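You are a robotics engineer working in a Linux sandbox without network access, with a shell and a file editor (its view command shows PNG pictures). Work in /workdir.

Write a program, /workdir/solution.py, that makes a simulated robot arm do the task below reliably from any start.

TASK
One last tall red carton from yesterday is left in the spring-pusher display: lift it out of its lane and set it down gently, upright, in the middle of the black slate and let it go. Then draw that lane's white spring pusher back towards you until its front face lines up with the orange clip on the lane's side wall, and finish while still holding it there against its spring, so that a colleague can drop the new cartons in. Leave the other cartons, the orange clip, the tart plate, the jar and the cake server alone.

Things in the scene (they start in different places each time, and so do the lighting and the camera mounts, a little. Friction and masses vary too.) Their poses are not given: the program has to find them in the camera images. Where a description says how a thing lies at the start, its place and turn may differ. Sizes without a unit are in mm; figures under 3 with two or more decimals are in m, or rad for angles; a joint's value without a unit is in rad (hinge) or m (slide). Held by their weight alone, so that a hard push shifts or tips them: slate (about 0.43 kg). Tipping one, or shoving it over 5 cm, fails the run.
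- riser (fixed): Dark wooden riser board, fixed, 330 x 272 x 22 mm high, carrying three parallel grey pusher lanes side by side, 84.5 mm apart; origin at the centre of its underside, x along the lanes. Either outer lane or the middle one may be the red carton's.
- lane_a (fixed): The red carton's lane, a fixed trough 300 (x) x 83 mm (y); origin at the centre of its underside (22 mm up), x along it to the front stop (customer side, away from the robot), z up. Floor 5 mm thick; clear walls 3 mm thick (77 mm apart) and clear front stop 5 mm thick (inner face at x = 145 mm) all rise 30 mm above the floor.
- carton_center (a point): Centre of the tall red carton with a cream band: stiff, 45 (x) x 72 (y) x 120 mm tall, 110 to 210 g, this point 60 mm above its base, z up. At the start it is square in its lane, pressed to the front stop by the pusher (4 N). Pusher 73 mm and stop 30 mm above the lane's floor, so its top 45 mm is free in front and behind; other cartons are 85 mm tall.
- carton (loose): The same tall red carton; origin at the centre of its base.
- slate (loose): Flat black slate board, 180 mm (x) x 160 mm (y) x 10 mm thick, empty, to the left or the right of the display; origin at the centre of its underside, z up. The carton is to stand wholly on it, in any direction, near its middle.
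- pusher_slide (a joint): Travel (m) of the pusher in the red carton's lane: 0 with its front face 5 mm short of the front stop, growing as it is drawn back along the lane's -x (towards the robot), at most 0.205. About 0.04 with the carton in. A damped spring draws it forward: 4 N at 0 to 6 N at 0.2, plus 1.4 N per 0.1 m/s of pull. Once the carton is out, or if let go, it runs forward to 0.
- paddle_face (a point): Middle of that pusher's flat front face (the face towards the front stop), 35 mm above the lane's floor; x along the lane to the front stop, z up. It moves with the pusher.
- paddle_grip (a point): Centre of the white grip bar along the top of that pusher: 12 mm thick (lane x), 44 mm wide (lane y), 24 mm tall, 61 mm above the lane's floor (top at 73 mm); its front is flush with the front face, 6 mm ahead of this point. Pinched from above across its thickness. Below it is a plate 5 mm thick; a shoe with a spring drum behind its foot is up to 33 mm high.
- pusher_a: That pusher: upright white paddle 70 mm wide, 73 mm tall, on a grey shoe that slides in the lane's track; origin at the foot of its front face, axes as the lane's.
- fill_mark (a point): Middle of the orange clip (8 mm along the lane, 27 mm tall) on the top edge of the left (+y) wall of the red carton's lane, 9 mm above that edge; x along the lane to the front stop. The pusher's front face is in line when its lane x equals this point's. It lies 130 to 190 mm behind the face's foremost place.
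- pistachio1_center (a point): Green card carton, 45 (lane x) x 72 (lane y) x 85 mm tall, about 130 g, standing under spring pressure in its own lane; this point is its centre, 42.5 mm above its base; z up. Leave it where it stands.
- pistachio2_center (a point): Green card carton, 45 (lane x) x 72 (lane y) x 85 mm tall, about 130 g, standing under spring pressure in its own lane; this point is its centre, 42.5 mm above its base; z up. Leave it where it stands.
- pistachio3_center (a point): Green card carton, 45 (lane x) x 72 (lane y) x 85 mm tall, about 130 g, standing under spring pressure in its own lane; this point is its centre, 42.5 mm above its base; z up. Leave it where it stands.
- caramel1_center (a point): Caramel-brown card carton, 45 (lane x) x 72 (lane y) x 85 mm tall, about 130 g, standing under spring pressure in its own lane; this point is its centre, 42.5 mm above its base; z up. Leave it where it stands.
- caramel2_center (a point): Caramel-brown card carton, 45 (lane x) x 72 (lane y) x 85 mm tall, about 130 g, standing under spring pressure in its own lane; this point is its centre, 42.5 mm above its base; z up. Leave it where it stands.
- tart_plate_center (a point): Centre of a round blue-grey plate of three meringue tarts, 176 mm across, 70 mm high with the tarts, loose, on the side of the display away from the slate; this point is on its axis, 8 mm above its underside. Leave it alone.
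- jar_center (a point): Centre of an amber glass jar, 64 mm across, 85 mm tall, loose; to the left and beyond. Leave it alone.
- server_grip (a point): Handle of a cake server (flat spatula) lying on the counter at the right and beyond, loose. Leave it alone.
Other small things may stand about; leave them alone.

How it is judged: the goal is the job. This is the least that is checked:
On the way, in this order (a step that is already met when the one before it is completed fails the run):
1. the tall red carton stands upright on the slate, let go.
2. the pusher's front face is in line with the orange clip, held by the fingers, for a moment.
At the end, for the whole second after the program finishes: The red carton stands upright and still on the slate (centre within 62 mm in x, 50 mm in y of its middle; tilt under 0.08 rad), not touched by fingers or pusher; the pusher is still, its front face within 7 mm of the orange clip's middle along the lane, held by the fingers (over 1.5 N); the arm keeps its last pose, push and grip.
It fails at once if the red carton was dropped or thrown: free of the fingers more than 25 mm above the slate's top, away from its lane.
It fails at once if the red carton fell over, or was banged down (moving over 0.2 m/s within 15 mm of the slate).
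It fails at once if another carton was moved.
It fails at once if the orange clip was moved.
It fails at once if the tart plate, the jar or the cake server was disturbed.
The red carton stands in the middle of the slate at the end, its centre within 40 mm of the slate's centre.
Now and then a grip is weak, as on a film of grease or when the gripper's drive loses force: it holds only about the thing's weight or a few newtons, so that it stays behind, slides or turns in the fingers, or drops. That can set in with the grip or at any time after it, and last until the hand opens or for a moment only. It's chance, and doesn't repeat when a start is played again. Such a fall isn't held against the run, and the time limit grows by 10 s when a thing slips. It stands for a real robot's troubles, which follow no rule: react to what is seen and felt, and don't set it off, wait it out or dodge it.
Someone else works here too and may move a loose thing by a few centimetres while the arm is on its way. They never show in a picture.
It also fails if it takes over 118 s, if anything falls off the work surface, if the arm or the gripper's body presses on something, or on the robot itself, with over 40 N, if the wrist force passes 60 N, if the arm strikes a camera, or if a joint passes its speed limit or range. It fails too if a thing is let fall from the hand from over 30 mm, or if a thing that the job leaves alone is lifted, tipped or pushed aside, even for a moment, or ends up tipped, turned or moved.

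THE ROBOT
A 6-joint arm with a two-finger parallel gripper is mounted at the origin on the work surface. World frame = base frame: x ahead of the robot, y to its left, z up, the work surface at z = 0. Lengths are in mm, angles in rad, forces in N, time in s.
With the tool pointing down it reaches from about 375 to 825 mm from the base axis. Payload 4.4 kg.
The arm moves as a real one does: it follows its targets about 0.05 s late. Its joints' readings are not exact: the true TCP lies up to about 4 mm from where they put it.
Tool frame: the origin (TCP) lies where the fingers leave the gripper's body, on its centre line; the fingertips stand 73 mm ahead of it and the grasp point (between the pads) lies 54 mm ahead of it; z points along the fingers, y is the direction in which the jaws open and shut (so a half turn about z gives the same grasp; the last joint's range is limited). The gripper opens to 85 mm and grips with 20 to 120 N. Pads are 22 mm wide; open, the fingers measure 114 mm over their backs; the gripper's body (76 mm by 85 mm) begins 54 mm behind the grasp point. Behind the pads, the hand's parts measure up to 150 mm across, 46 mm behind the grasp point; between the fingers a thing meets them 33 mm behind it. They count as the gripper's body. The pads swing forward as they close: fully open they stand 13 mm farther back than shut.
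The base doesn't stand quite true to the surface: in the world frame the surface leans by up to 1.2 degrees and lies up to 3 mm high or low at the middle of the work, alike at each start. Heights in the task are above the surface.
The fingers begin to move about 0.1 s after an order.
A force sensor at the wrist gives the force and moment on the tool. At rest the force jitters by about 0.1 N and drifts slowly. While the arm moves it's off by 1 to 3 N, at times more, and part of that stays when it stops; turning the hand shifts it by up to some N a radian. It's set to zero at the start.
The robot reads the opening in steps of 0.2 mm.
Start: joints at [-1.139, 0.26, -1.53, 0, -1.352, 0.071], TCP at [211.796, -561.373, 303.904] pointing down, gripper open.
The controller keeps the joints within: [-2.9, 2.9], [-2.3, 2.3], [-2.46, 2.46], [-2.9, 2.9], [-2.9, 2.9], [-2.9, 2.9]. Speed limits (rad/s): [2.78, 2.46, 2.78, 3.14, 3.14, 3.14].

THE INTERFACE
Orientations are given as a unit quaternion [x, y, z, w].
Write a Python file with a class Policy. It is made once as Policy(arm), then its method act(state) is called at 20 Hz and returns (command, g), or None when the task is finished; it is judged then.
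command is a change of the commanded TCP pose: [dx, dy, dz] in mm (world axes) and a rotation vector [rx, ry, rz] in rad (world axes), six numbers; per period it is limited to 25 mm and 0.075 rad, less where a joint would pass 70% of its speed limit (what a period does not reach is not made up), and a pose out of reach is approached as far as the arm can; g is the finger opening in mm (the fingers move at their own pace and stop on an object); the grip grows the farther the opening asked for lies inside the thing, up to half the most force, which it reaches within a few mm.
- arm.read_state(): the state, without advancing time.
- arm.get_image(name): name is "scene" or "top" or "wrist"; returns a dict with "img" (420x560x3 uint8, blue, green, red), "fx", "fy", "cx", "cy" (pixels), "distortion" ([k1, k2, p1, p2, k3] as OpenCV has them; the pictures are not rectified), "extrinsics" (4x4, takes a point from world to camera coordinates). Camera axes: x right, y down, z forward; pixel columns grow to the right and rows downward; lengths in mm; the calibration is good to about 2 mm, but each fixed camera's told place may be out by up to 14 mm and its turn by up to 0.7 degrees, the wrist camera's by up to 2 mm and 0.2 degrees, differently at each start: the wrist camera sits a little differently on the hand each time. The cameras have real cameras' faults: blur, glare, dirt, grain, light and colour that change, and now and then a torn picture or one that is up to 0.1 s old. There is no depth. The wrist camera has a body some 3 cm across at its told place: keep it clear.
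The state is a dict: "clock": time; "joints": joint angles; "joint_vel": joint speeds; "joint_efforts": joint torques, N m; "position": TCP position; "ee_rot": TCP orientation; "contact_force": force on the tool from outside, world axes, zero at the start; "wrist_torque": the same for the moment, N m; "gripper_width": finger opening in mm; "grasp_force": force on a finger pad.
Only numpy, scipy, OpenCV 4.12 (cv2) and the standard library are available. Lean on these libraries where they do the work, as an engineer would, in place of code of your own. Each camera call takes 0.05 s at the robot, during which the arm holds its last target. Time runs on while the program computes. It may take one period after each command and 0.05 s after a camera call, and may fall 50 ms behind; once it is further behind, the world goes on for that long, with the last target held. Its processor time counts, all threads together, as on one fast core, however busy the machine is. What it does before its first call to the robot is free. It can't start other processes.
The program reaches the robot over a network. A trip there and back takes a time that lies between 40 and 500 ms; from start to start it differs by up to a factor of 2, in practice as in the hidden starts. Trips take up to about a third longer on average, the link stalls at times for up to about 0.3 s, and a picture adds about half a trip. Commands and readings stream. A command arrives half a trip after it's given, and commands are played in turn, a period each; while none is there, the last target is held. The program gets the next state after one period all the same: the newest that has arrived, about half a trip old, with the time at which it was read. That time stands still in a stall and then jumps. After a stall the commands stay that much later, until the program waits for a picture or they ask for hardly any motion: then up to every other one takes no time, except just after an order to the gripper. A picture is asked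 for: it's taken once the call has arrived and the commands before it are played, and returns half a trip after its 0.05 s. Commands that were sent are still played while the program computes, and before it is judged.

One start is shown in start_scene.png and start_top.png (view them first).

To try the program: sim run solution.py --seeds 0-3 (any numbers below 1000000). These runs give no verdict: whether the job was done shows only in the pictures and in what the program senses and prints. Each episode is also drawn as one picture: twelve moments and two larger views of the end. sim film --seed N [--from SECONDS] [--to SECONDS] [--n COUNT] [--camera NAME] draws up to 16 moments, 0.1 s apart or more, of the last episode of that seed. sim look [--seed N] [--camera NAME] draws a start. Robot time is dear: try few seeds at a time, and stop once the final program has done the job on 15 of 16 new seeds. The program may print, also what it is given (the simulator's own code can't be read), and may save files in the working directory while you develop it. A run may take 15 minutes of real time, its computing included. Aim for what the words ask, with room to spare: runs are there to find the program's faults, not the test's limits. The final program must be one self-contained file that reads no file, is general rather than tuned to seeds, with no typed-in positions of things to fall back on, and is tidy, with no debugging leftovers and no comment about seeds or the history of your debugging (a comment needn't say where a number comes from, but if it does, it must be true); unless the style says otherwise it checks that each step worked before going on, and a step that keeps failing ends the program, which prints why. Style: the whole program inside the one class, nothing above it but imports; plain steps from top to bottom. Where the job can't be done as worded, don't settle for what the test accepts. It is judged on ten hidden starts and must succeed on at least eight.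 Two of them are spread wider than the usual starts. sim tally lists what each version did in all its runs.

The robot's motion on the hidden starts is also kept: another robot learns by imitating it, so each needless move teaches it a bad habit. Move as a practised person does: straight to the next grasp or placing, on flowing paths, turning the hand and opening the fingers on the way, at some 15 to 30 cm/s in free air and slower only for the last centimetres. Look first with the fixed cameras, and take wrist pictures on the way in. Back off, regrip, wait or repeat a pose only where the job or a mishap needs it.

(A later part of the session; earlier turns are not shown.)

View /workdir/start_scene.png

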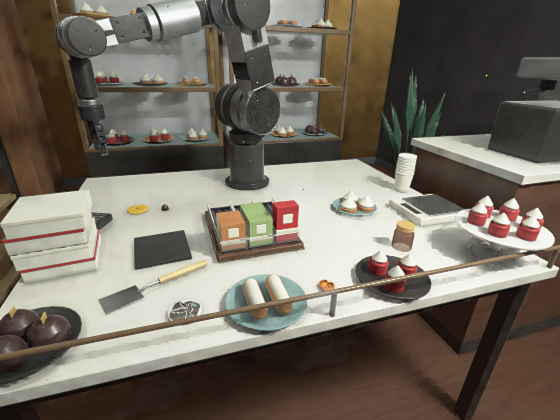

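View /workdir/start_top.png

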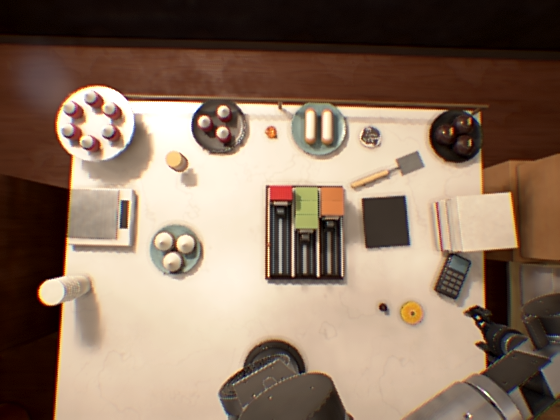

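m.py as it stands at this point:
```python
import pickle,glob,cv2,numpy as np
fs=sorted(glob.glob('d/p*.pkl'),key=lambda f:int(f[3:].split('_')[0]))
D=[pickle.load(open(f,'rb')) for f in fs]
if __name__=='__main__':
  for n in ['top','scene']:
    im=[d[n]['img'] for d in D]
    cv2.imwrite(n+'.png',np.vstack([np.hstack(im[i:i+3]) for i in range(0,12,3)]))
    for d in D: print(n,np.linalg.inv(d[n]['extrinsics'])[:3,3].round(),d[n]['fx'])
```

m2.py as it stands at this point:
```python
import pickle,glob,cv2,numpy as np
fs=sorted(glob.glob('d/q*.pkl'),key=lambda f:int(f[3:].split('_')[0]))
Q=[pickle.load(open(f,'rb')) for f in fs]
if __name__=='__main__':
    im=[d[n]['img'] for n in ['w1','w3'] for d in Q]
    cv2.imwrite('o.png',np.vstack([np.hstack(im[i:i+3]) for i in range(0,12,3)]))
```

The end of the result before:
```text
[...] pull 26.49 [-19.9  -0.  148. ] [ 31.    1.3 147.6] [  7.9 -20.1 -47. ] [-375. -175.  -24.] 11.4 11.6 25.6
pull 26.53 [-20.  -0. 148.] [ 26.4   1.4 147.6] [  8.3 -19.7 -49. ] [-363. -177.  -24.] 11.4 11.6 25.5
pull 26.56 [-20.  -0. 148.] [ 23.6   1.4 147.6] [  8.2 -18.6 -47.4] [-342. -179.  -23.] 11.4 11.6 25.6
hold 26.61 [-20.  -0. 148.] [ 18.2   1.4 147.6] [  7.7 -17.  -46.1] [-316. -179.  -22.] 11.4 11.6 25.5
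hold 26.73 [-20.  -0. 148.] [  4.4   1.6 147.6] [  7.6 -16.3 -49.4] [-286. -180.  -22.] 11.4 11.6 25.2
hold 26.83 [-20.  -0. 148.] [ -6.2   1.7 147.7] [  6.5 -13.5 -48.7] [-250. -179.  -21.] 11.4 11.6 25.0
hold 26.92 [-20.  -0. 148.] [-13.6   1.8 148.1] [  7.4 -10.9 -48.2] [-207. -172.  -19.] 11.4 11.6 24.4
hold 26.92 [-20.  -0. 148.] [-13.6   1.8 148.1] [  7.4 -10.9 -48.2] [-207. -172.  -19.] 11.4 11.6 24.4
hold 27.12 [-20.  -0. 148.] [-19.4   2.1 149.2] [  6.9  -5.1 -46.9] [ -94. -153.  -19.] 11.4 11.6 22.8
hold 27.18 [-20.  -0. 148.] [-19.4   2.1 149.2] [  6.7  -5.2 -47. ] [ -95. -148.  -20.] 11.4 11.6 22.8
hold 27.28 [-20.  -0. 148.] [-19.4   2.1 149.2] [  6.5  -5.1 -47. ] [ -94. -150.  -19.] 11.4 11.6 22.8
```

```bash
cd /workdir; python3 -c "
import pickle,cv2,numpy as np
o=pickle.load(open('d/r474.pkl','rb'))
cv2.imwrite('o.png',cv2.resize(o['w6']['img'],None,fx=2,fy=2))"
```

View /workdir/o.png

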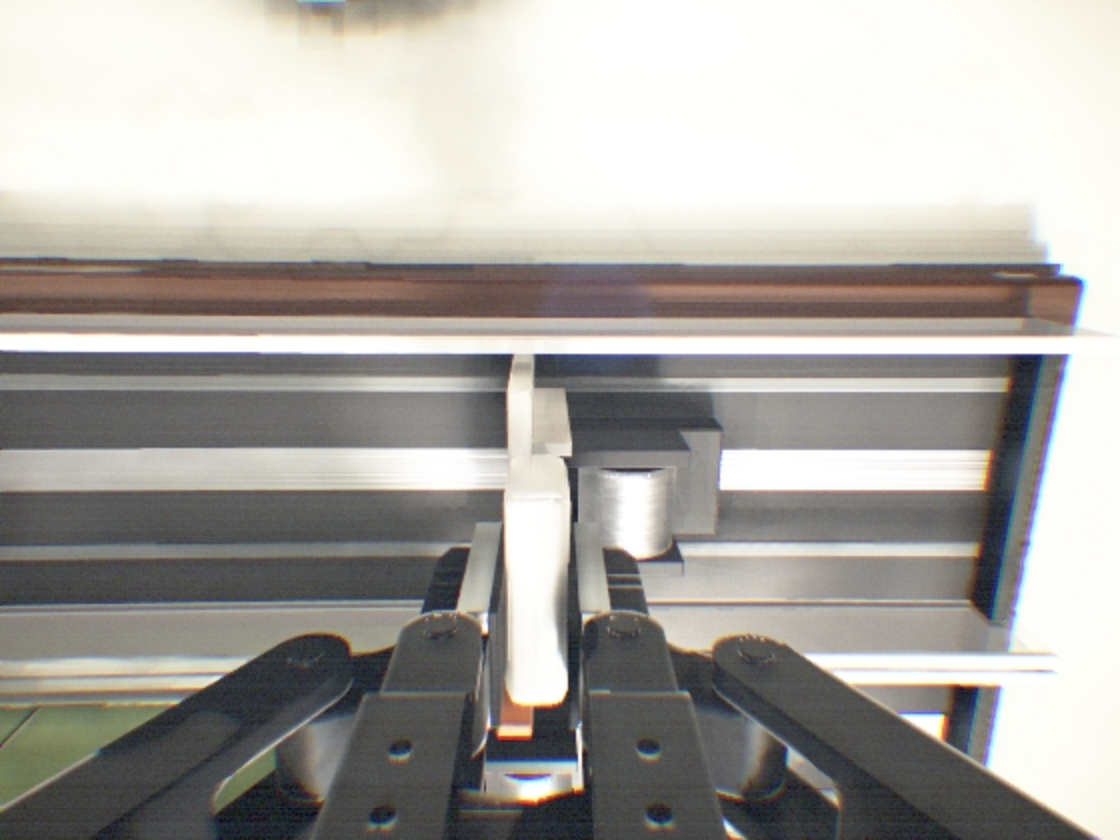

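```bash
cd /workdir; cat > solution.py <<'E'
import cv2
import numpy as np
from scipy import ndimage
from scipy.optimize import least_squares
from scipy.spatial.transform import Rotation


class Policy:
    """Moves the red carton to the slate, then holds its pusher back at the orange clip.

    A pose is (x, y, z, lean about world x, lean about world y, yaw), in mm and rad.
    The origin of the lane's pose lies on the counter below the lane's centre, that of the
    carton in the centre of its base and that of the slate in the centre of its top.
    """

    RATE = 20
    TRIES = 3

    CARTON = np.array([45.0, 72.0, 120.0])
    SLATE = (180, 160)
    SLATE_TOP = 10
    RISER = (330, 272)
    RISER_TOP = 22
    LANE_PITCH = 84.5
    CARTON_IN_LANE = np.array([122.5, 0.0, 27.0])
    FACE_AT_REST = 140      # lane x of the pusher's front face when it has run forward
    BAR = 12                # thickness of the pusher's grip bar

    GRIP_HEIGHT = 156       # TCP above the carton's base: the pads cover its top 37 mm
    LOOK_HEIGHT = 295       # TCP heights above the counter ...
    CARRY_HEIGHT = 298
    HOVER_HEIGHT = 222
    PUSHER_HEIGHT = 150

    # The arm is stiff and strays by a few mm as it moves, so the grips are light:
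    # the pads then slide before the wrist force gets near its limit.
    CARTON_OPEN, CARTON_SHUT = 74, 44.6
    PUSHER_OPEN, PUSHER_SHUT = 40, 11.9

    # Fingers down, jaws along the lane, wrist camera on the lane's right.
    HAND_DOWN = Rotation.from_matrix([[0, -1, 0], [-1, 0, 0], [0, 0, -1]])
    FINGER_ROW = 262        # the fingers show below this row of a wrist picture

    def __init__(self, arm):
        self.arm = arm
        self.steps = self.job()

    def act(self, state):
        self.state = state
        try:
            return next(self.steps, None)
        except RuntimeError as reason:
            print(f"Stopped: {reason}")
            return None

    # ------------------------------------------------------------------ the job

    def job(self):
        self.target = np.array(self.state["position"], float)
        self.turn = Rotation.from_quat(self.state["ee_rot"])
        self.opening = self.CARTON_OPEN

        # 1. Find the display and the slate from above.
        rough_lane, lane_index, self.slate = self.look("top", self.find_layout, "the display and the slate")

        # 2. On the way in, measure the lane and the clip with the wrist camera.
        yield from self.move([(self.world(rough_lane, [88, 5, self.LOOK_HEIGHT]), 290)],
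                             self.hand(rough_lane), blend=13)
        yield from self.hold(2)
        self.lane, self.clip_x = self.look(
            "wrist", lambda picture: self.find_lane(picture, rough_lane, lane_index), "the lane and its clip")
        self.slate[:2] += self.lane[:2] - rough_lane[:2]
        self.slate[2] = self.counter_z(self.slate) + self.SLATE_TOP
        self.slate[3:5] = self.lane[3:5]

        # 3. Stand the carton in the middle of the slate; fetch it again if it slips away.
        carton = self.shifted(self.lane, self.CARTON_IN_LANE)
        for _ in range(self.TRIES + 1):
            if (yield from self.grip_carton(carton)) and (yield from self.carry()) and (yield from self.set_down()):
                break
            carton = yield from self.find_carton_again()
            if self.in_middle_of_slate(carton):
                break
        else:
            raise RuntimeError("the carton could not be stood in the middle of the slate")

        # 4. Pinch the pusher, draw it back to the clip and keep it there.
        for _ in range(self.TRIES):
            if (yield from self.grip_pusher()) and (yield from self.draw_pusher()):
                print("Done: the carton is on the slate and the pusher is held at the clip.")
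                return
            yield from self.return_pusher()
        raise RuntimeError("the pusher could not be held at the clip")

    def grip_carton(self, carton):
        """Comes down over the carton and pinches it; true if it is held."""
        self.opening = self.CARTON_OPEN
        # A little to the rear, where the spring gives and the front stop would not.
        grip = self.world(carton, [-0.5, 0, self.GRIP_HEIGHT])
        yield from self.move([(self.above(grip, 55), 180), (grip, 120)], self.hand(carton))
        return (yield from self.pinch(self.CARTON_SHUT, self.CARTON[0], 12))

    def carry(self):
        """Lifts the carton clear and brings it over the slate; true if it is still held."""
        lifted = self.at_height(self.target, self.CARRY_HEIGHT)
        over_slate = self.at_height(self.slate[:3], self.CARRY_HEIGHT)
        hover = self.at_height(self.slate[:3], self.HOVER_HEIGHT)
        distance = np.linalg.norm(over_slate - lifted)
        if distance < 60:
            legs = [(self.at_height(self.target, self.HOVER_HEIGHT), 120), (hover, 120)]
        else:
            legs = [(lifted, 160), (over_slate + (lifted - over_slate) * 50 / distance, 250), (hover, 190)]
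        yield from self.move(legs, until=self.hand_empty)
        yield from self.hold(2)
        return not self.hand_empty()

    def set_down(self):
        """Lowers the carton until the slate bears it and lets go; true if it stands in the middle."""
        seen = self.look("wrist", self.find_slate_and_load, "the slate and the carton in the hand")
        if self.hand_empty():
            return False
        self.slate, load = seen

        # Aim the carton's base, not the hand: the carton may have slid or turned in the fingers.
        upright = np.r_[self.slate[:5], load[5]]
        righting = self.rotation(upright) * self.rotation(load).inv()
        if righting.magnitude() < 0.04:
            righting = Rotation.identity()
        touch = self.slate[:3] + righting.apply(self.state["position"] - load[:3])

        hanging = self.state["contact_force"][2]
        def borne(force=4.0):
            return self.state["contact_force"][2] > hanging + force
        yield from self.move([(self.above(touch, 14), 110), (self.above(touch, 1), 22), (self.above(touch, -9), 4)],
                             righting * self.turn, until=borne)
        if not (yield from self.wait(lambda: borne(0.8), 1.0)):
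            raise RuntimeError("the carton did not meet the slate where it was seen")

        self.opening = self.CARTON_OPEN
        yield from self.hold(7)
        carton = self.look("wrist", lambda picture: self.find_standing(picture, self.slate[2], [upright[5]]),
                           "the carton upright on the slate")
        return self.in_middle_of_slate(carton)

    def find_carton_again(self):
        """After a slip or a miss: opens the hand, rises and returns the pose of the standing carton."""
        print("The carton is not where it should be; looking for it again.")
        self.opening = self.CARTON_OPEN
        yield from self.hold(5)
        yield from self.move([(self.at_height(self.target, self.CARRY_HEIGHT + 30), 160)])
        yield from self.hold(2)
        return self.look("wrist", self.find_anywhere, "the carton standing upright")

    def grip_pusher(self):
        """Rises, crosses to the front of the lane and pinches the grip bar; true if it is held."""
        risen = self.at_height(self.target, max(245, self.target[2] - self.counter_z(self.target)))
        grip = self.world(self.lane, [self.FACE_AT_REST - self.BAR / 2 - 2, 0, self.PUSHER_HEIGHT])
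        yield from self.move([(risen, 170), (self.above(grip, 80), 250), (self.above(grip, 35), 170), (grip, 100)],
                             self.hand(self.lane), late_opening=self.PUSHER_OPEN)
        return (yield from self.pinch(self.PUSHER_SHUT, self.BAR, 5))

    def draw_pusher(self):
        """Draws the pusher's face to the clip; true if it rests there, pinched."""
        for _ in range(self.TRIES):
            end = self.world(self.lane, [self.clip_x - self.BAR / 2, 0, self.PUSHER_HEIGHT])
            yield from self.move([(end, 130)], blend=11)
            yield from self.wait(lambda: np.linalg.norm(self.state["position"] - end) < 5
                                 and np.abs(self.state["joint_vel"]).max() < 0.01, 2.5)
            clip_x = self.find_clip_between_fingers(self.arm.get_image("wrist"))
            yield from self.hold(2)
            if not self.holds(self.BAR, 3):
                return False
            face_x = self.local(self.lane, self.state["position"])[0] + self.BAR / 2
            if clip_x is None:
                print("The clip is hidden by the fingers; going by where it was seen before.")
            else:
                self.clip_x = (self.clip_x + clip_x) / 2
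            if abs(face_x - self.clip_x) < 2.5:
                return True
        return False

    def return_pusher(self):
        """After a failed grip: guides the pusher to the front of its lane and lets it go."""
        print("The pusher is not held as it should be; taking it again.")
        front = self.world(self.lane, [self.FACE_AT_REST - self.BAR / 2 - 2, 0, self.PUSHER_HEIGHT])
        yield from self.move([(front, 130)])
        self.opening = self.PUSHER_OPEN
        yield from self.hold(10)

    def in_middle_of_slate(self, carton):
        return np.linalg.norm(carton[:2] - self.slate[:2]) < 20

    # ------------------------------------------------------------------ motion

    def move(self, legs, turn=None, until=None, blend=9, late_opening=None):
        """Flows through (point, speed) legs, corners and ends rounded over `blend` periods.

        The hand turns to `turn` on the way, the fingers go to `late_opening` once the first
        leg is done, and the move ends early when `until()` holds.
        """
        points = np.array([self.target] + [point for point, _ in legs])
        lengths = np.linalg.norm(np.diff(points, axis=0), axis=1)
        times = np.r_[0, np.cumsum(self.RATE * lengths / [speed for _, speed in legs] + 1e-3)]
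        swing = np.zeros(3) if turn is None else (turn * self.turn.inv()).as_rotvec()
        # The turn is over before the last leg, and no faster than 0.04 rad a period.
        turned = times[max(1, len(legs) - 1)]
        stretch = max(1, np.linalg.norm(swing) / 0.04 / turned)
        times, turned = times * stretch, turned * stretch
        ticks = np.arange(times[-1] + blend) - blend // 2
        path = np.c_[np.array([np.interp(ticks, times, axis) for axis in points.T]).T, np.clip(ticks / turned, 0, 1)]
        window = np.hanning(blend + 2)[1:-1]
        path = ndimage.convolve1d(path, window / window.sum(), axis=0, mode="nearest")
        start = self.turn
        for tick, (*point, share) in zip(ticks, path):
            if until is not None and until():
                return
            if late_opening is not None and tick > times[1]:
                self.opening = late_opening
            now = Rotation.from_rotvec(swing * share) * start
            command = np.r_[point - self.target, (now * self.turn.inv()).as_rotvec()]
            self.target, self.turn = np.array(point), now
            yield command, self.opening

    def hold(self, periods):
        for _ in range(periods):
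            yield np.zeros(6), self.opening

    def wait(self, condition, seconds):
        for _ in range(int(seconds * self.RATE)):
            if condition():
                return True
            yield from self.hold(1)
        return False

    def pinch(self, opening, width, force):
        """Closes on a thing of the given width, a little tighter if need be, until it is felt."""
        for tighter, seconds in ((0, 1.5), (0.4, 1.0), (0.8, 1.0)):
            self.opening = opening - tighter
            if (yield from self.wait(lambda: self.holds(width, force), seconds)):
                return True
        return False

    def holds(self, width, force):
        return abs(self.state["gripper_width"] - width) < 2 and self.state["grasp_force"] > force

    def hand_empty(self):
        return self.state["grasp_force"] < 0.2

    # ------------------------------------------------------------------ frames

    @staticmethod
    def rotation(pose):
        return Rotation.from_euler("zxy", [pose[5], pose[3], pose[4]])

    def world(self, pose, points):
        return pose[:3] + np.asarray(points, float) @ self.rotation(pose).as_matrix().T

    def local(self, pose, points):
        return (points - pose[:3]) @ self.rotation(pose).as_matrix()

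    def shifted(self, pose, offset):
        return np.r_[self.world(pose, offset), pose[3:]]

    def hand(self, pose):
        return self.rotation(pose) * self.HAND_DOWN

    def counter_z(self, point):
        return point[2] - self.local(self.lane, point[:3])[2]

    def above(self, point, height):
        return point + self.rotation(self.lane).apply([0, 0, height])

    def at_height(self, point, height):
        return self.above(point, height - self.local(self.lane, point)[2])

    # ------------------------------------------------------------------ finding things

    def look(self, camera, find, what):
        """Returns what `find` makes of a picture, taking another if it finds nothing."""
        for _ in range(self.TRIES):
            found = find(self.arm.get_image(camera))
            if found is not None:
                return found
        raise RuntimeError(f"could not see {what}")

    def find_layout(self, picture):
        """Rough poses of the red carton's lane and of the slate, and the lane's index from the right."""
        yaws = np.arange(-0.6, 0.61, 0.04)
        riser, riser_score = self.find_dark_rectangle(picture, [560, 0, self.RISER_TOP], (250, 400), self.RISER, yaws)
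        slate, slate_score = self.find_dark_rectangle(picture, [560, 0, self.SLATE_TOP], (270, 560), self.SLATE, yaws)
        lanes = [self.shifted(riser, [0, side * self.LANE_PITCH, -self.RISER_TOP]) for side in (-1, 0, 1)]
        top = self.CARTON_IN_LANE + self.grid(np.arange(-12, 13, 4), np.arange(-24, 25, 4), self.CARTON[2])
        red = self.redness(picture)
        reds = [self.sample(picture, red, self.world(lane, top)).mean() for lane in lanes]
        if min(riser_score, slate_score) < 0.12 or max(reds) < 0.08 or abs(self.local(riser, slate[:3])[1]) < 190:
            return None
        index = int(np.argmax(reds))
        return lanes[index], index, slate

    def find_lane(self, picture, rough, index):
        """Pose of the lane, from the carton's top and the bright tracks and rails, and the clip's lane x."""
        red, grey = self.redness(picture), self.brightness(picture)
        carton, _ = self.match_carton(picture, red, [self.shifted(rough, self.CARTON_IN_LANE)], slide=True)
        if carton is None:
            return None
        ahead, left = np.eye(3)[:2]
        top = self.CARTON_IN_LANE + [0, 0, self.CARTON[2]]
        marks = []
        for y in range(-27, 28, 9):
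            marks += [(top + [22.5, y, 0], left, ahead, red, "fall"), (top + [-22.5, y, 0], left, ahead, grey, "step")]
        for x in range(-15, 16, 6):
            marks += [(top + [x, 36, 0], ahead, left, red, "fall"), (top + [x, -36, 0], ahead, left, grey, "step")]
        for k in range(3):
            marks += [([x, (k - index) * self.LANE_PITCH, 27], ahead, left, grey, 12)
                      for x in range(-130, 40 if k == index else -50, 15)]
        for k, (inset, width) in enumerate([(2.25, 3), (0, 7.5), (0, 7.5), (-2.25, 3)]):
            marks += [([x, (k - index - 0.5) * self.LANE_PITCH + inset, 57], ahead, left, grey, width)
                      for x in range(-130, 0, 15)]
        lane = self.fit(picture, self.shifted(carton, -self.CARTON_IN_LANE), marks, [50, 50, 10, 0.03, 0.03, 0.2])
        if lane is None:
            return None

        xs = np.arange(-80, 40, 0.5)
        orange = self.orange_along_wall(picture, lane, xs, np.arange(56, 78))
        peak = ndimage.gaussian_filter1d(orange, 5) - ndimage.median_filter(orange, 81)
        peak[(xs < self.FACE_AT_REST - 200) | (xs > self.FACE_AT_REST - 120)] = 0
        return (lane, xs[peak.argmax()]) if peak.max() > 0.04 else None

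    def find_clip_between_fingers(self, picture):
        """Lane x of the clip from its rear edge, which shows above the pinched bar, or None."""
        xs = self.local(self.lane, self.state["position"])[0] + np.arange(-8, 12, 0.25)
        orange = self.orange_along_wall(picture, self.lane, xs, np.arange(72, 79))
        rise = ndimage.gaussian_filter1d(orange, 3, order=1)
        return xs[rise.argmax()] + 4 if np.ptp(orange) > 0.1 else None

    def find_slate_and_load(self, picture):
        """Poses of the slate and of the carton in the hand, from one wrist picture."""
        self.state = self.arm.read_state()
        if self.hand_empty():
            return ()
        red = self.redness(picture)
        yaw = (self.turn * self.HAND_DOWN.inv()).as_euler("zxy")[0]
        hand = np.r_[self.state["position"], self.lane[3:5], yaw]
        guesses = []
        for roll in np.arange(-0.4, 0.41, 0.1):
            pads = self.shifted(hand, [0, 0, -54]) + np.r_[0, 0, 0, roll * np.cos(yaw), roll * np.sin(yaw), 0]
            guesses += [self.shifted(pads, [0, 0, 54 - self.GRIP_HEIGHT - slip]) for slip in range(0, 33, 4)]
        load, _ = self.match_carton(picture, red, guesses)
        if load is not None:
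            load = self.fit(picture, load, self.outline(picture, load, red), [5, 10, 10, 0.1, 0.02, 0.01])
        if load is None:
            return None

        clear = 1 - cv2.dilate(self.carton_mask(picture, load), np.ones((13, 13), np.uint8))
        clear[self.FINGER_ROW:] = 0
        slate, _ = self.find_dark_rectangle(picture, self.slate[:3], (80, 80), self.SLATE,
                                            self.slate[5] + np.arange(-0.4, 0.41, 0.05), clear)
        slate[3:5] = self.lane[3:5]
        dark = -self.brightness(picture)
        marks = []
        for out, along in ((0, 1), (1, 0)):
            for normal in (np.eye(3)[out], -np.eye(3)[out]):
                for s in np.linspace(-0.45, 0.45, 14) * self.SLATE[along]:
                    marks.append((normal * self.SLATE[out] / 2 + s * np.eye(3)[along], np.eye(3)[along], normal, dark, "fall"))
        slate = self.fit(picture, slate, marks, [50, 50, 5, 0.002, 0.002, 0.2], clear)
        return None if slate is None else (slate, load)

    def find_standing(self, picture, base_z, yaws):
        """Pose of the carton if it stands upright with its base at about the given height."""
        red = self.redness(picture)
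        guesses = [np.r_[self.target[:2], base_z, self.lane[3:5], yaw] for yaw in yaws]
        carton, overlap = self.match_carton(picture, red, guesses, slide=True)
        if overlap < 0.75:
            return None
        return self.fit(picture, carton, self.outline(picture, carton, red), [50, 50, 4, 0.002, 0.002, 0.2])

    def find_anywhere(self, picture):
        """Pose of the carton standing in its lane, on the slate or on the counter."""
        in_lane = self.shifted(self.lane, self.CARTON_IN_LANE)
        if self.match_carton(picture, self.redness(picture), [in_lane])[1] > 0.75:
            return in_lane
        return self.find_standing(picture, self.counter_z(self.target) + self.SLATE_TOP / 2, np.arange(-1.5, 1.6, 0.15))

    # ------------------------------------------------------------------ picture tools

    @staticmethod
    def project(picture, points):
        extrinsics = np.asarray(picture["extrinsics"])
        seen = points @ extrinsics[:3, :3].T + extrinsics[:3, 3]
        flat = seen[..., :2] / seen[..., 2:]
        k1, k2, _, _, k3 = picture["distortion"]
        r2 = np.minimum((flat ** 2).sum(-1, keepdims=True), 1.5)
        flat = flat * (1 + r2 * (k1 + r2 * (k2 + r2 * k3)))
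        return flat * [picture["fx"], picture["fy"]] + [picture["cx"], picture["cy"]]

    def sample(self, picture, channel, points):
        pixels = self.project(picture, points).astype(np.float32)
        return cv2.remap(channel, pixels, None, cv2.INTER_LINEAR, borderMode=cv2.BORDER_REPLICATE)

    @staticmethod
    def grid(xs, ys, z):
        return np.stack(np.broadcast_arrays(np.asarray(xs)[:, None], ys, float(z)), axis=-1)

    @staticmethod
    def redness(picture):
        blue, green, red = cv2.split(cv2.GaussianBlur(picture["img"].astype(np.float32), (0, 0), 0.7))
        return (red - 2 * green + blue) / (red + green + blue + 30)

    @staticmethod
    def brightness(picture):
        return np.log(picture["img"][..., 1].astype(np.float32) + 20)

    def orange_along_wall(self, picture, lane, xs, heights):
        _, green, red = cv2.split(picture["img"].astype(np.float32))
        wall = self.grid(xs, heights, 40)[..., [0, 2, 1]]
        return self.sample(picture, (red - green) / (red + green + 30), self.world(lane, wall)).mean(1)

    def find_dark_rectangle(self, picture, centre, reach, size, yaws, clear=None):
        """Pose and score of the level rectangle within `reach` of `centre` that is darkest inside its edges."""
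        step = 4
        light = np.log(cv2.GaussianBlur(picture["img"].min(2).astype(np.float32), (0, 0), 0.8) + 20)
        hx, hy = (round(side / 2 / step) for side in size)
        nx, ny = reach[0] // step + hx, reach[1] // step + hy
        plane = self.grid(np.arange(-nx, nx + 1) * step, np.arange(-ny, ny + 1) * step, 0)
        best, best_score = None, -np.inf
        for yaw in yaws:
            points = self.world(np.r_[centre, 0, 0, yaw], plane)
            plan = self.sample(picture, light, points)
            seen = 1 if clear is None else self.sample(picture, clear, points)
            gx = cv2.blur(seen * np.clip(cv2.Sobel(plan, -1, 0, 1, scale=0.25), -0.4, 0.4), (2 * hy - 3, 1))
            gy = cv2.blur(seen * np.clip(cv2.Sobel(plan, -1, 1, 0, scale=0.25), -0.4, 0.4), (1, 2 * hx - 3))
            sides = np.stack([-gx[:-2 * hx, hy:-hy], gx[2 * hx:, hy:-hy], -gy[hx:-hx, :-2 * hy], gy[hx:-hx, 2 * hy:]])
            score = sides.mean(0) + (sides.min(0) if clear is None else 0)
            i, j = np.unravel_index(score.argmax(), score.shape)
            if score[i, j] > best_score:
                best, best_score = np.r_[points[i + hx, j + hy], 0, 0, yaw], score[i, j]
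        return best, best_score

    def carton_mask(self, picture, pose):
        corners = (np.array(list(np.ndindex(2, 2, 2))) - [0.5, 0.5, 0]) * self.CARTON
        hull = cv2.convexHull(self.project(picture, self.world(pose, corners)).round().astype(np.int32))
        return cv2.fillConvexPoly(np.zeros(picture["img"].shape[:2], np.uint8), hull, 1)

    def match_carton(self, picture, red, guesses, slide=False):
        """The guess whose outline best covers the largest red patch, and their overlap (0 to 1).

        With `slide`, each guess is first moved level until it lies on the patch.
        """
        patches = (cv2.blur(red, (3, 3)) > 0.45 * cv2.blur(red, (35, 35)).max()).astype(np.uint8)
        patches = cv2.morphologyEx(patches, cv2.MORPH_OPEN, np.ones((5, 5), np.uint8))
        patches = cv2.morphologyEx(patches, cv2.MORPH_CLOSE, np.ones((11, 1), np.uint8))
        count, labels, stats, centres = cv2.connectedComponentsWithStats(patches)
        if count < 2:
            return None, 0
        largest = 1 + stats[1:, cv2.CC_STAT_AREA].argmax()
        patch = (labels == largest).astype(np.uint8)
        best, best_overlap = None, 0
        for pose in guesses:
            pose = pose.copy()
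            for _ in range(3 if slide else 0):
                moments = cv2.moments(self.carton_mask(picture, pose), True)
                centre = np.array([moments["m10"], moments["m01"]]) / max(moments["m00"], 1)
                middle = self.world(pose, [0, 0, 100])
                per_mm = self.project(picture, middle + np.eye(3)[:2]) - self.project(picture, middle)
                pose[:2] += np.linalg.solve(per_mm.T, centres[largest] - centre)
            mask = self.carton_mask(picture, pose)
            overlap = cv2.countNonZero(mask & patch) / cv2.countNonZero(mask | patch)
            if overlap > best_overlap:
                best, best_overlap = pose, overlap
        return best, best_overlap

    def outline(self, picture, pose, red):
        """Marks along those edges of the carton that bound it in the picture."""
        camera = self.local(pose, np.linalg.inv(picture["extrinsics"])[:3, 3])
        middle, half, axes = np.array([0, 0, self.CARTON[2] / 2]), self.CARTON / 2, np.eye(3)
        marks = []
        for k, i, j in np.ndindex(3, 2, 2):
            first, second = axes[k - 1] * (2 * i - 1), axes[k - 2] * (2 * j - 1)
            centre = middle + (first + second) * half
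            if (first @ (camera - centre) > 0) != (second @ (camera - centre) > 0):
                across = np.cross(axes[k], camera - centre)
                across *= np.sign(across @ (first + second)) / np.linalg.norm(across)
                marks += [(centre + s * half[k] * axes[k], axes[k], across, red, "fall") for s in np.linspace(-0.75, 0.75, 7)]
        return marks

    def fit(self, picture, guess, marks, spread, clear=None):
        """Refines a pose so that its marks meet their edges in a wrist picture; None if too few do.

        A mark is (point, direction along its edge, direction across it, channel, kind). The kind
        is "fall" (the channel drops across it), "step" (either way) or the width of a bright line.
        `spread` is how far each part of the pose may be expected to lie from the guess.
        """
        pose = guess
        height, width = picture["img"].shape[:2]
        for reach in (9, 4, 3):
            offsets = np.arange(-reach - 12, reach + 12.1, 0.25)
            found, looked = [], 0
            for point, along, across, channel, kind in marks:
                strip = self.world(pose, point + offsets[:, None, None] * across + np.linspace(-4, 4, 5)[:, None] * along)
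                u, v = self.project(picture, strip[len(offsets) // 2, 2]).astype(int)
                lowest = self.FINGER_ROW if isinstance(kind, (int, float)) else height - 90
                if not (10 < u < width - 10 and 10 < v < lowest) or (clear is not None and not clear[v, u]):
                    continue
                looked += 1
                slope = ndimage.gaussian_filter1d(self.sample(picture, channel, strip).mean(1), 2.5, order=1)
                if kind == "fall":
                    response = -slope
                elif kind == "step":
                    response = np.abs(slope)
                else:
                    rise, fall = np.roll(slope, round(2 * kind)), -np.roll(slope, -round(2 * kind))
                    response = rise + fall + np.minimum(rise, fall)
                best = np.where(np.abs(offsets) <= reach, response, -np.inf).argmax()
                if abs(offsets[best]) < reach:
                    found.append((point, along, self.project(picture, strip[best, 2])))
            if len(found) < 12:
                return None
            points, alongs, pixels = map(np.array, zip(*found))

            def misses(candidate):
                start, ahead = self.project(picture, self.world(candidate, [points, points + alongs]))
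                line, off = ahead - start, pixels - start
                sideways = (line[:, 0] * off[:, 1] - line[:, 1] * off[:, 0]) / np.linalg.norm(line, axis=1)
                return np.r_[sideways, 0.5 * (candidate - guess) / spread]

            result = least_squares(misses, pose, loss="cauchy", f_scale=reach / 5,
                                   x_scale=[1, 1, 1, 0.005, 0.005, 0.005], max_nfev=20)
            pose = result.x
        return pose if np.sum(np.abs(result.fun[:-6]) < 1.2) > 0.6 * looked else None
E
cat > wrap.txt <<'E'


import pickle as _pk, time as _t
_Base=Policy
class _Arm:
    def __init__(s,a,o): s.a=a;s.o=o
    def read_state(s): return s.a.read_state()
    def get_image(s,n):
        c=s.a.get_image(n); s.o.rec(('img',n,c,s.a.read_state())); return c
class Policy(_Base):
    def __init__(s,arm):
        s.f=None; s.tag=''; s.buf=[]; s.peak={}
        super().__init__(_Arm(arm,s))
    def rec(s,x):
        if s.f is None:
            s.name='d/L%d.pk'%(_t.time()*1000%1e8); s.f=open(s.name,'wb'); print(s.name)
        _pk.dump(x,s.f); s.f.flush()
    def act(s,st):
        r=super().act(st)
        g=s.steps.gi_yieldfrom; tag=g.__name__ if g else ''
        s.rec(('st',tag,st,s.target.copy(),s.opening))
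        return r
    def look(s,cam,find,what):
        def f(p):
            t=_t.process_time();r=find(p); s.rec(('res',what,r,{k:np.copy(v) if isinstance(v,np.ndarray) else v for k,v in s.__dict__.items() if k in('lane','slate','target','turn','state','clip_x')},_t.process_time()-t))
            if r is None: print('MISS',what)
            return r
        return super().look(cam,f,what)
    def find_clip_between_fingers(s,p):
        r=super().find_clip_between_fingers(p); s.rec(('clip',r,s.clip_x,s.local(s.lane,s.state['position'])[0]+6)); return r
E
cat > go.sh <<'E'
cat solution.py wrap.txt > dev.py; sim run dev.py --seeds $1 | grep -v -e 'drawn' -e 'printed:' | sed 's/(forces smoothed.*limit)//' | tee last.txt; cat last.txt >> all.txt
E
cat > an.py <<'E'
import pickle,sys,re,numpy as np,cv2
from solution import Policy
np.set_printoptions(precision=1,suppress=True,linewidth=220)
P=Policy(None)
def load(f):
    L=[];h=open(f,'rb')
    while 1:
        try:L.append(pickle.load(h))
        except EOFError: return L
def runs(t='last.txt'): return re.findall(r'seed (\d+): (?:(?!seed ).)*?(d/L\d+\.pk)',open(t).read(),re.S)
if __name__=='__main__':
  for seed,f in runs():
    L=load(f);res=[x for x in L if x[0]=='res' and x[2] is not None and len(x[2])];S=[x for x in L if x[0]=='st']
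    print('seed',seed,f,'cpu',[round(x[4],2) for x in res])
    try:
        lane,clip=res[1][2]; sl0=res[2][3]['slate']
        sl,ld=res[2][2];pos=res[2][3]['state']['position']
        touch=sl[:3]+pos-ld[:3]
        sd=[x for x in S if x[1]=='set_down'];h=res[2][3]['state']['contact_force'][2]
        t=next(x for x in sd if x[2]['contact_force'][2]>h+3)
        print('  lean',np.degrees(lane[3:]),'slate-prior',sl[:3]-sl0[:3],'load',P.local(ld,pos),np.degrees(ld[3:]-lane[3:]),'touch-pred %.1f'%(t[2]['position'][2]-touch[2]),'placed',res[3][2][:3]-sl[:3])
    except Exception as e: print('  ',repr(e))
    pk={}
    for x in S: pk.setdefault(x[1],[]).append(np.linalg.norm(x[2]['contact_force']))
    print('  ',{k:(int(max(v)),len(v)) for k,v in pk.items()},'grip',[round(np.median([x[2]['grasp_force'] for x in S if x[1]==k] or [0]),1) for k in('carry','draw_pusher')],'clip(end,first,face)',[np.array(x[1:],float) for x in L if x[0]=='clip'])
E
cat > off.py <<'E'
from m import D
from m2 import Q
from an import *
for d in D:
    r=P.find_layout(d['top']);print(r)
for q in Q:
    l,i,s=P.find_layout(q['top']);r=P.find_lane(q['w1'],l,i);print(r[0][:3],np.degrees(r[0][3:]),r[1])
o=pickle.load(open('d/r474.pkl','rb'))
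l,i,s=P.find_layout(o['top']);P.lane,clip=P.find_lane(o['w1'],l,i);print(P.lane,clip)
P.slate=s;s[:2]+=P.lane[:2]-l[:2];s[2]=P.counter_z(s)+10;P.turn=P.hand(P.lane)
st=next(x[0] for x in o['log'][::-1] if x[3]=='lower' and x[0]['clock']<13.3)
class A: read_state=lambda s:st
P.arm=A();import time;t=time.time();sl,ld=P.find_slate_and_load(o['w3']);print(s,sl,P.local(ld,st['position']),np.degrees(ld[3:]),P.local(P.lane,sl[:3]+st['position']-ld[:3]),time.time()-t)
P.target=st['position'];print(P.find_standing(o['w4'],sl[2],[ld[5]]),P.find_anywhere(o['w4']),P.find_anywhere(o['w1']))
P.state=o['log'][-1][0];print(P.find_clip_between_fingers(o['w6']))
E
python3 off.py
```

```text
(array([ 489.3, -214.5,    0. ,    0. ,    0. ,    0.2]), 0, array([603. , 274.5,  10. ,   0. ,   0. ,  -0. ]))
(array([540., 140.,   0.,   0.,   0.,   0.]), 1, array([ 561.9, -248.1,   10. ,    0. ,    0. ,    0. ]))
(array([527.2, -19.2,   0. ,   0. ,   0. ,  -0. ]), 0, array([ 392.9, -226.9,   10. ,    0. ,    0. ,    0. ]))
(array([ 428. , -172.5,    0. ,    0. ,    0. ,    0. ]), 0, array([526.3, 242.8,  10. ,   0. ,   0. ,   0. ]))
(array([ 467.1, -192.5,    0. ,    0. ,    0. ,    0.1]), 0, array([591.2, 321.5,  10. ,   0. ,   0. ,   0. ]))
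(array([452. , 116.5,   0. ,   0. ,   0. ,   0. ]), 2, array([482.1, 345.2,  10. ,   0. ,   0. ,   0. ]))
(array([449. , -28.5,   0. ,   0. ,   0. ,   0. ]), 1, array([ 464.4, -308.6,   10. ,    0. ,    0. ,    0.1]))
(array([ 524.1, -170. ,    0. ,    0. ,    0. ,    0.1]), 0, array([620.9, 342. ,  10. ,   0. ,   0. ,   0.1]))
(array([501.8, -75.6,   0. ,   0. ,   0. ,  -0.1]), 1, array([508., 224.,  10.,   0.,   0.,   0.]))
(array([544.9, 143.9,   0. ,   0. ,   0. ,   0.2]), 2, array([ 584., -356.,   10.,    0.,    0.,    0.]))
(array([463.3, -33.2,   0. ,   0. ,   0. ,  -0.1]), 0, array([ 530.9, -273.4,   10. ,    0. ,    0. ,    0. ]))
(array([ 461.3, -141.5,    0. ,    0. ,    0. ,    0.2]), 1, array([ 474.6, -432.9,   10. ,    0. ,    0. ,   -0. ]))
[547.9 124.4  -1.1] [-0.6  0.7 -1.5] -5.5
[ 455.1 -202.9    0.9] [-0.9  1.1  4.8] 0.0
[ 425.9 -152.2    1.3] [-0.7  1.  -1.2] -7.0
[ 474.7 -206.     1.5] [-0.7  0.6  8.7] -14.0
[535.2 -19.6  -1.7] [-0.5  0.3 -2.5] -26.5
[454.6 118.1  -1.4] [-0.3  0.1 -2.6] 8.0
[ 474.1 -206.1    1.4   -0.     0.     0.2] -13.5
[587.9 282.9   3.1   0.    0.   -0. ] [596.9 271.4   6.5  -0.    0.   -0. ] [  2.1  -2.4 153.7] [-1.2 -0.6  8. ] [192.8 452.  167.1] 0.1193697452545166
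[589.8 290.8   9.4   0.1   0.    0.2] [589.8 290.8   9.7   0.1   0.    0.2] [ 595.5 -186.9   26.4   -0.     0.     0.2]
-22.057741414505898
```

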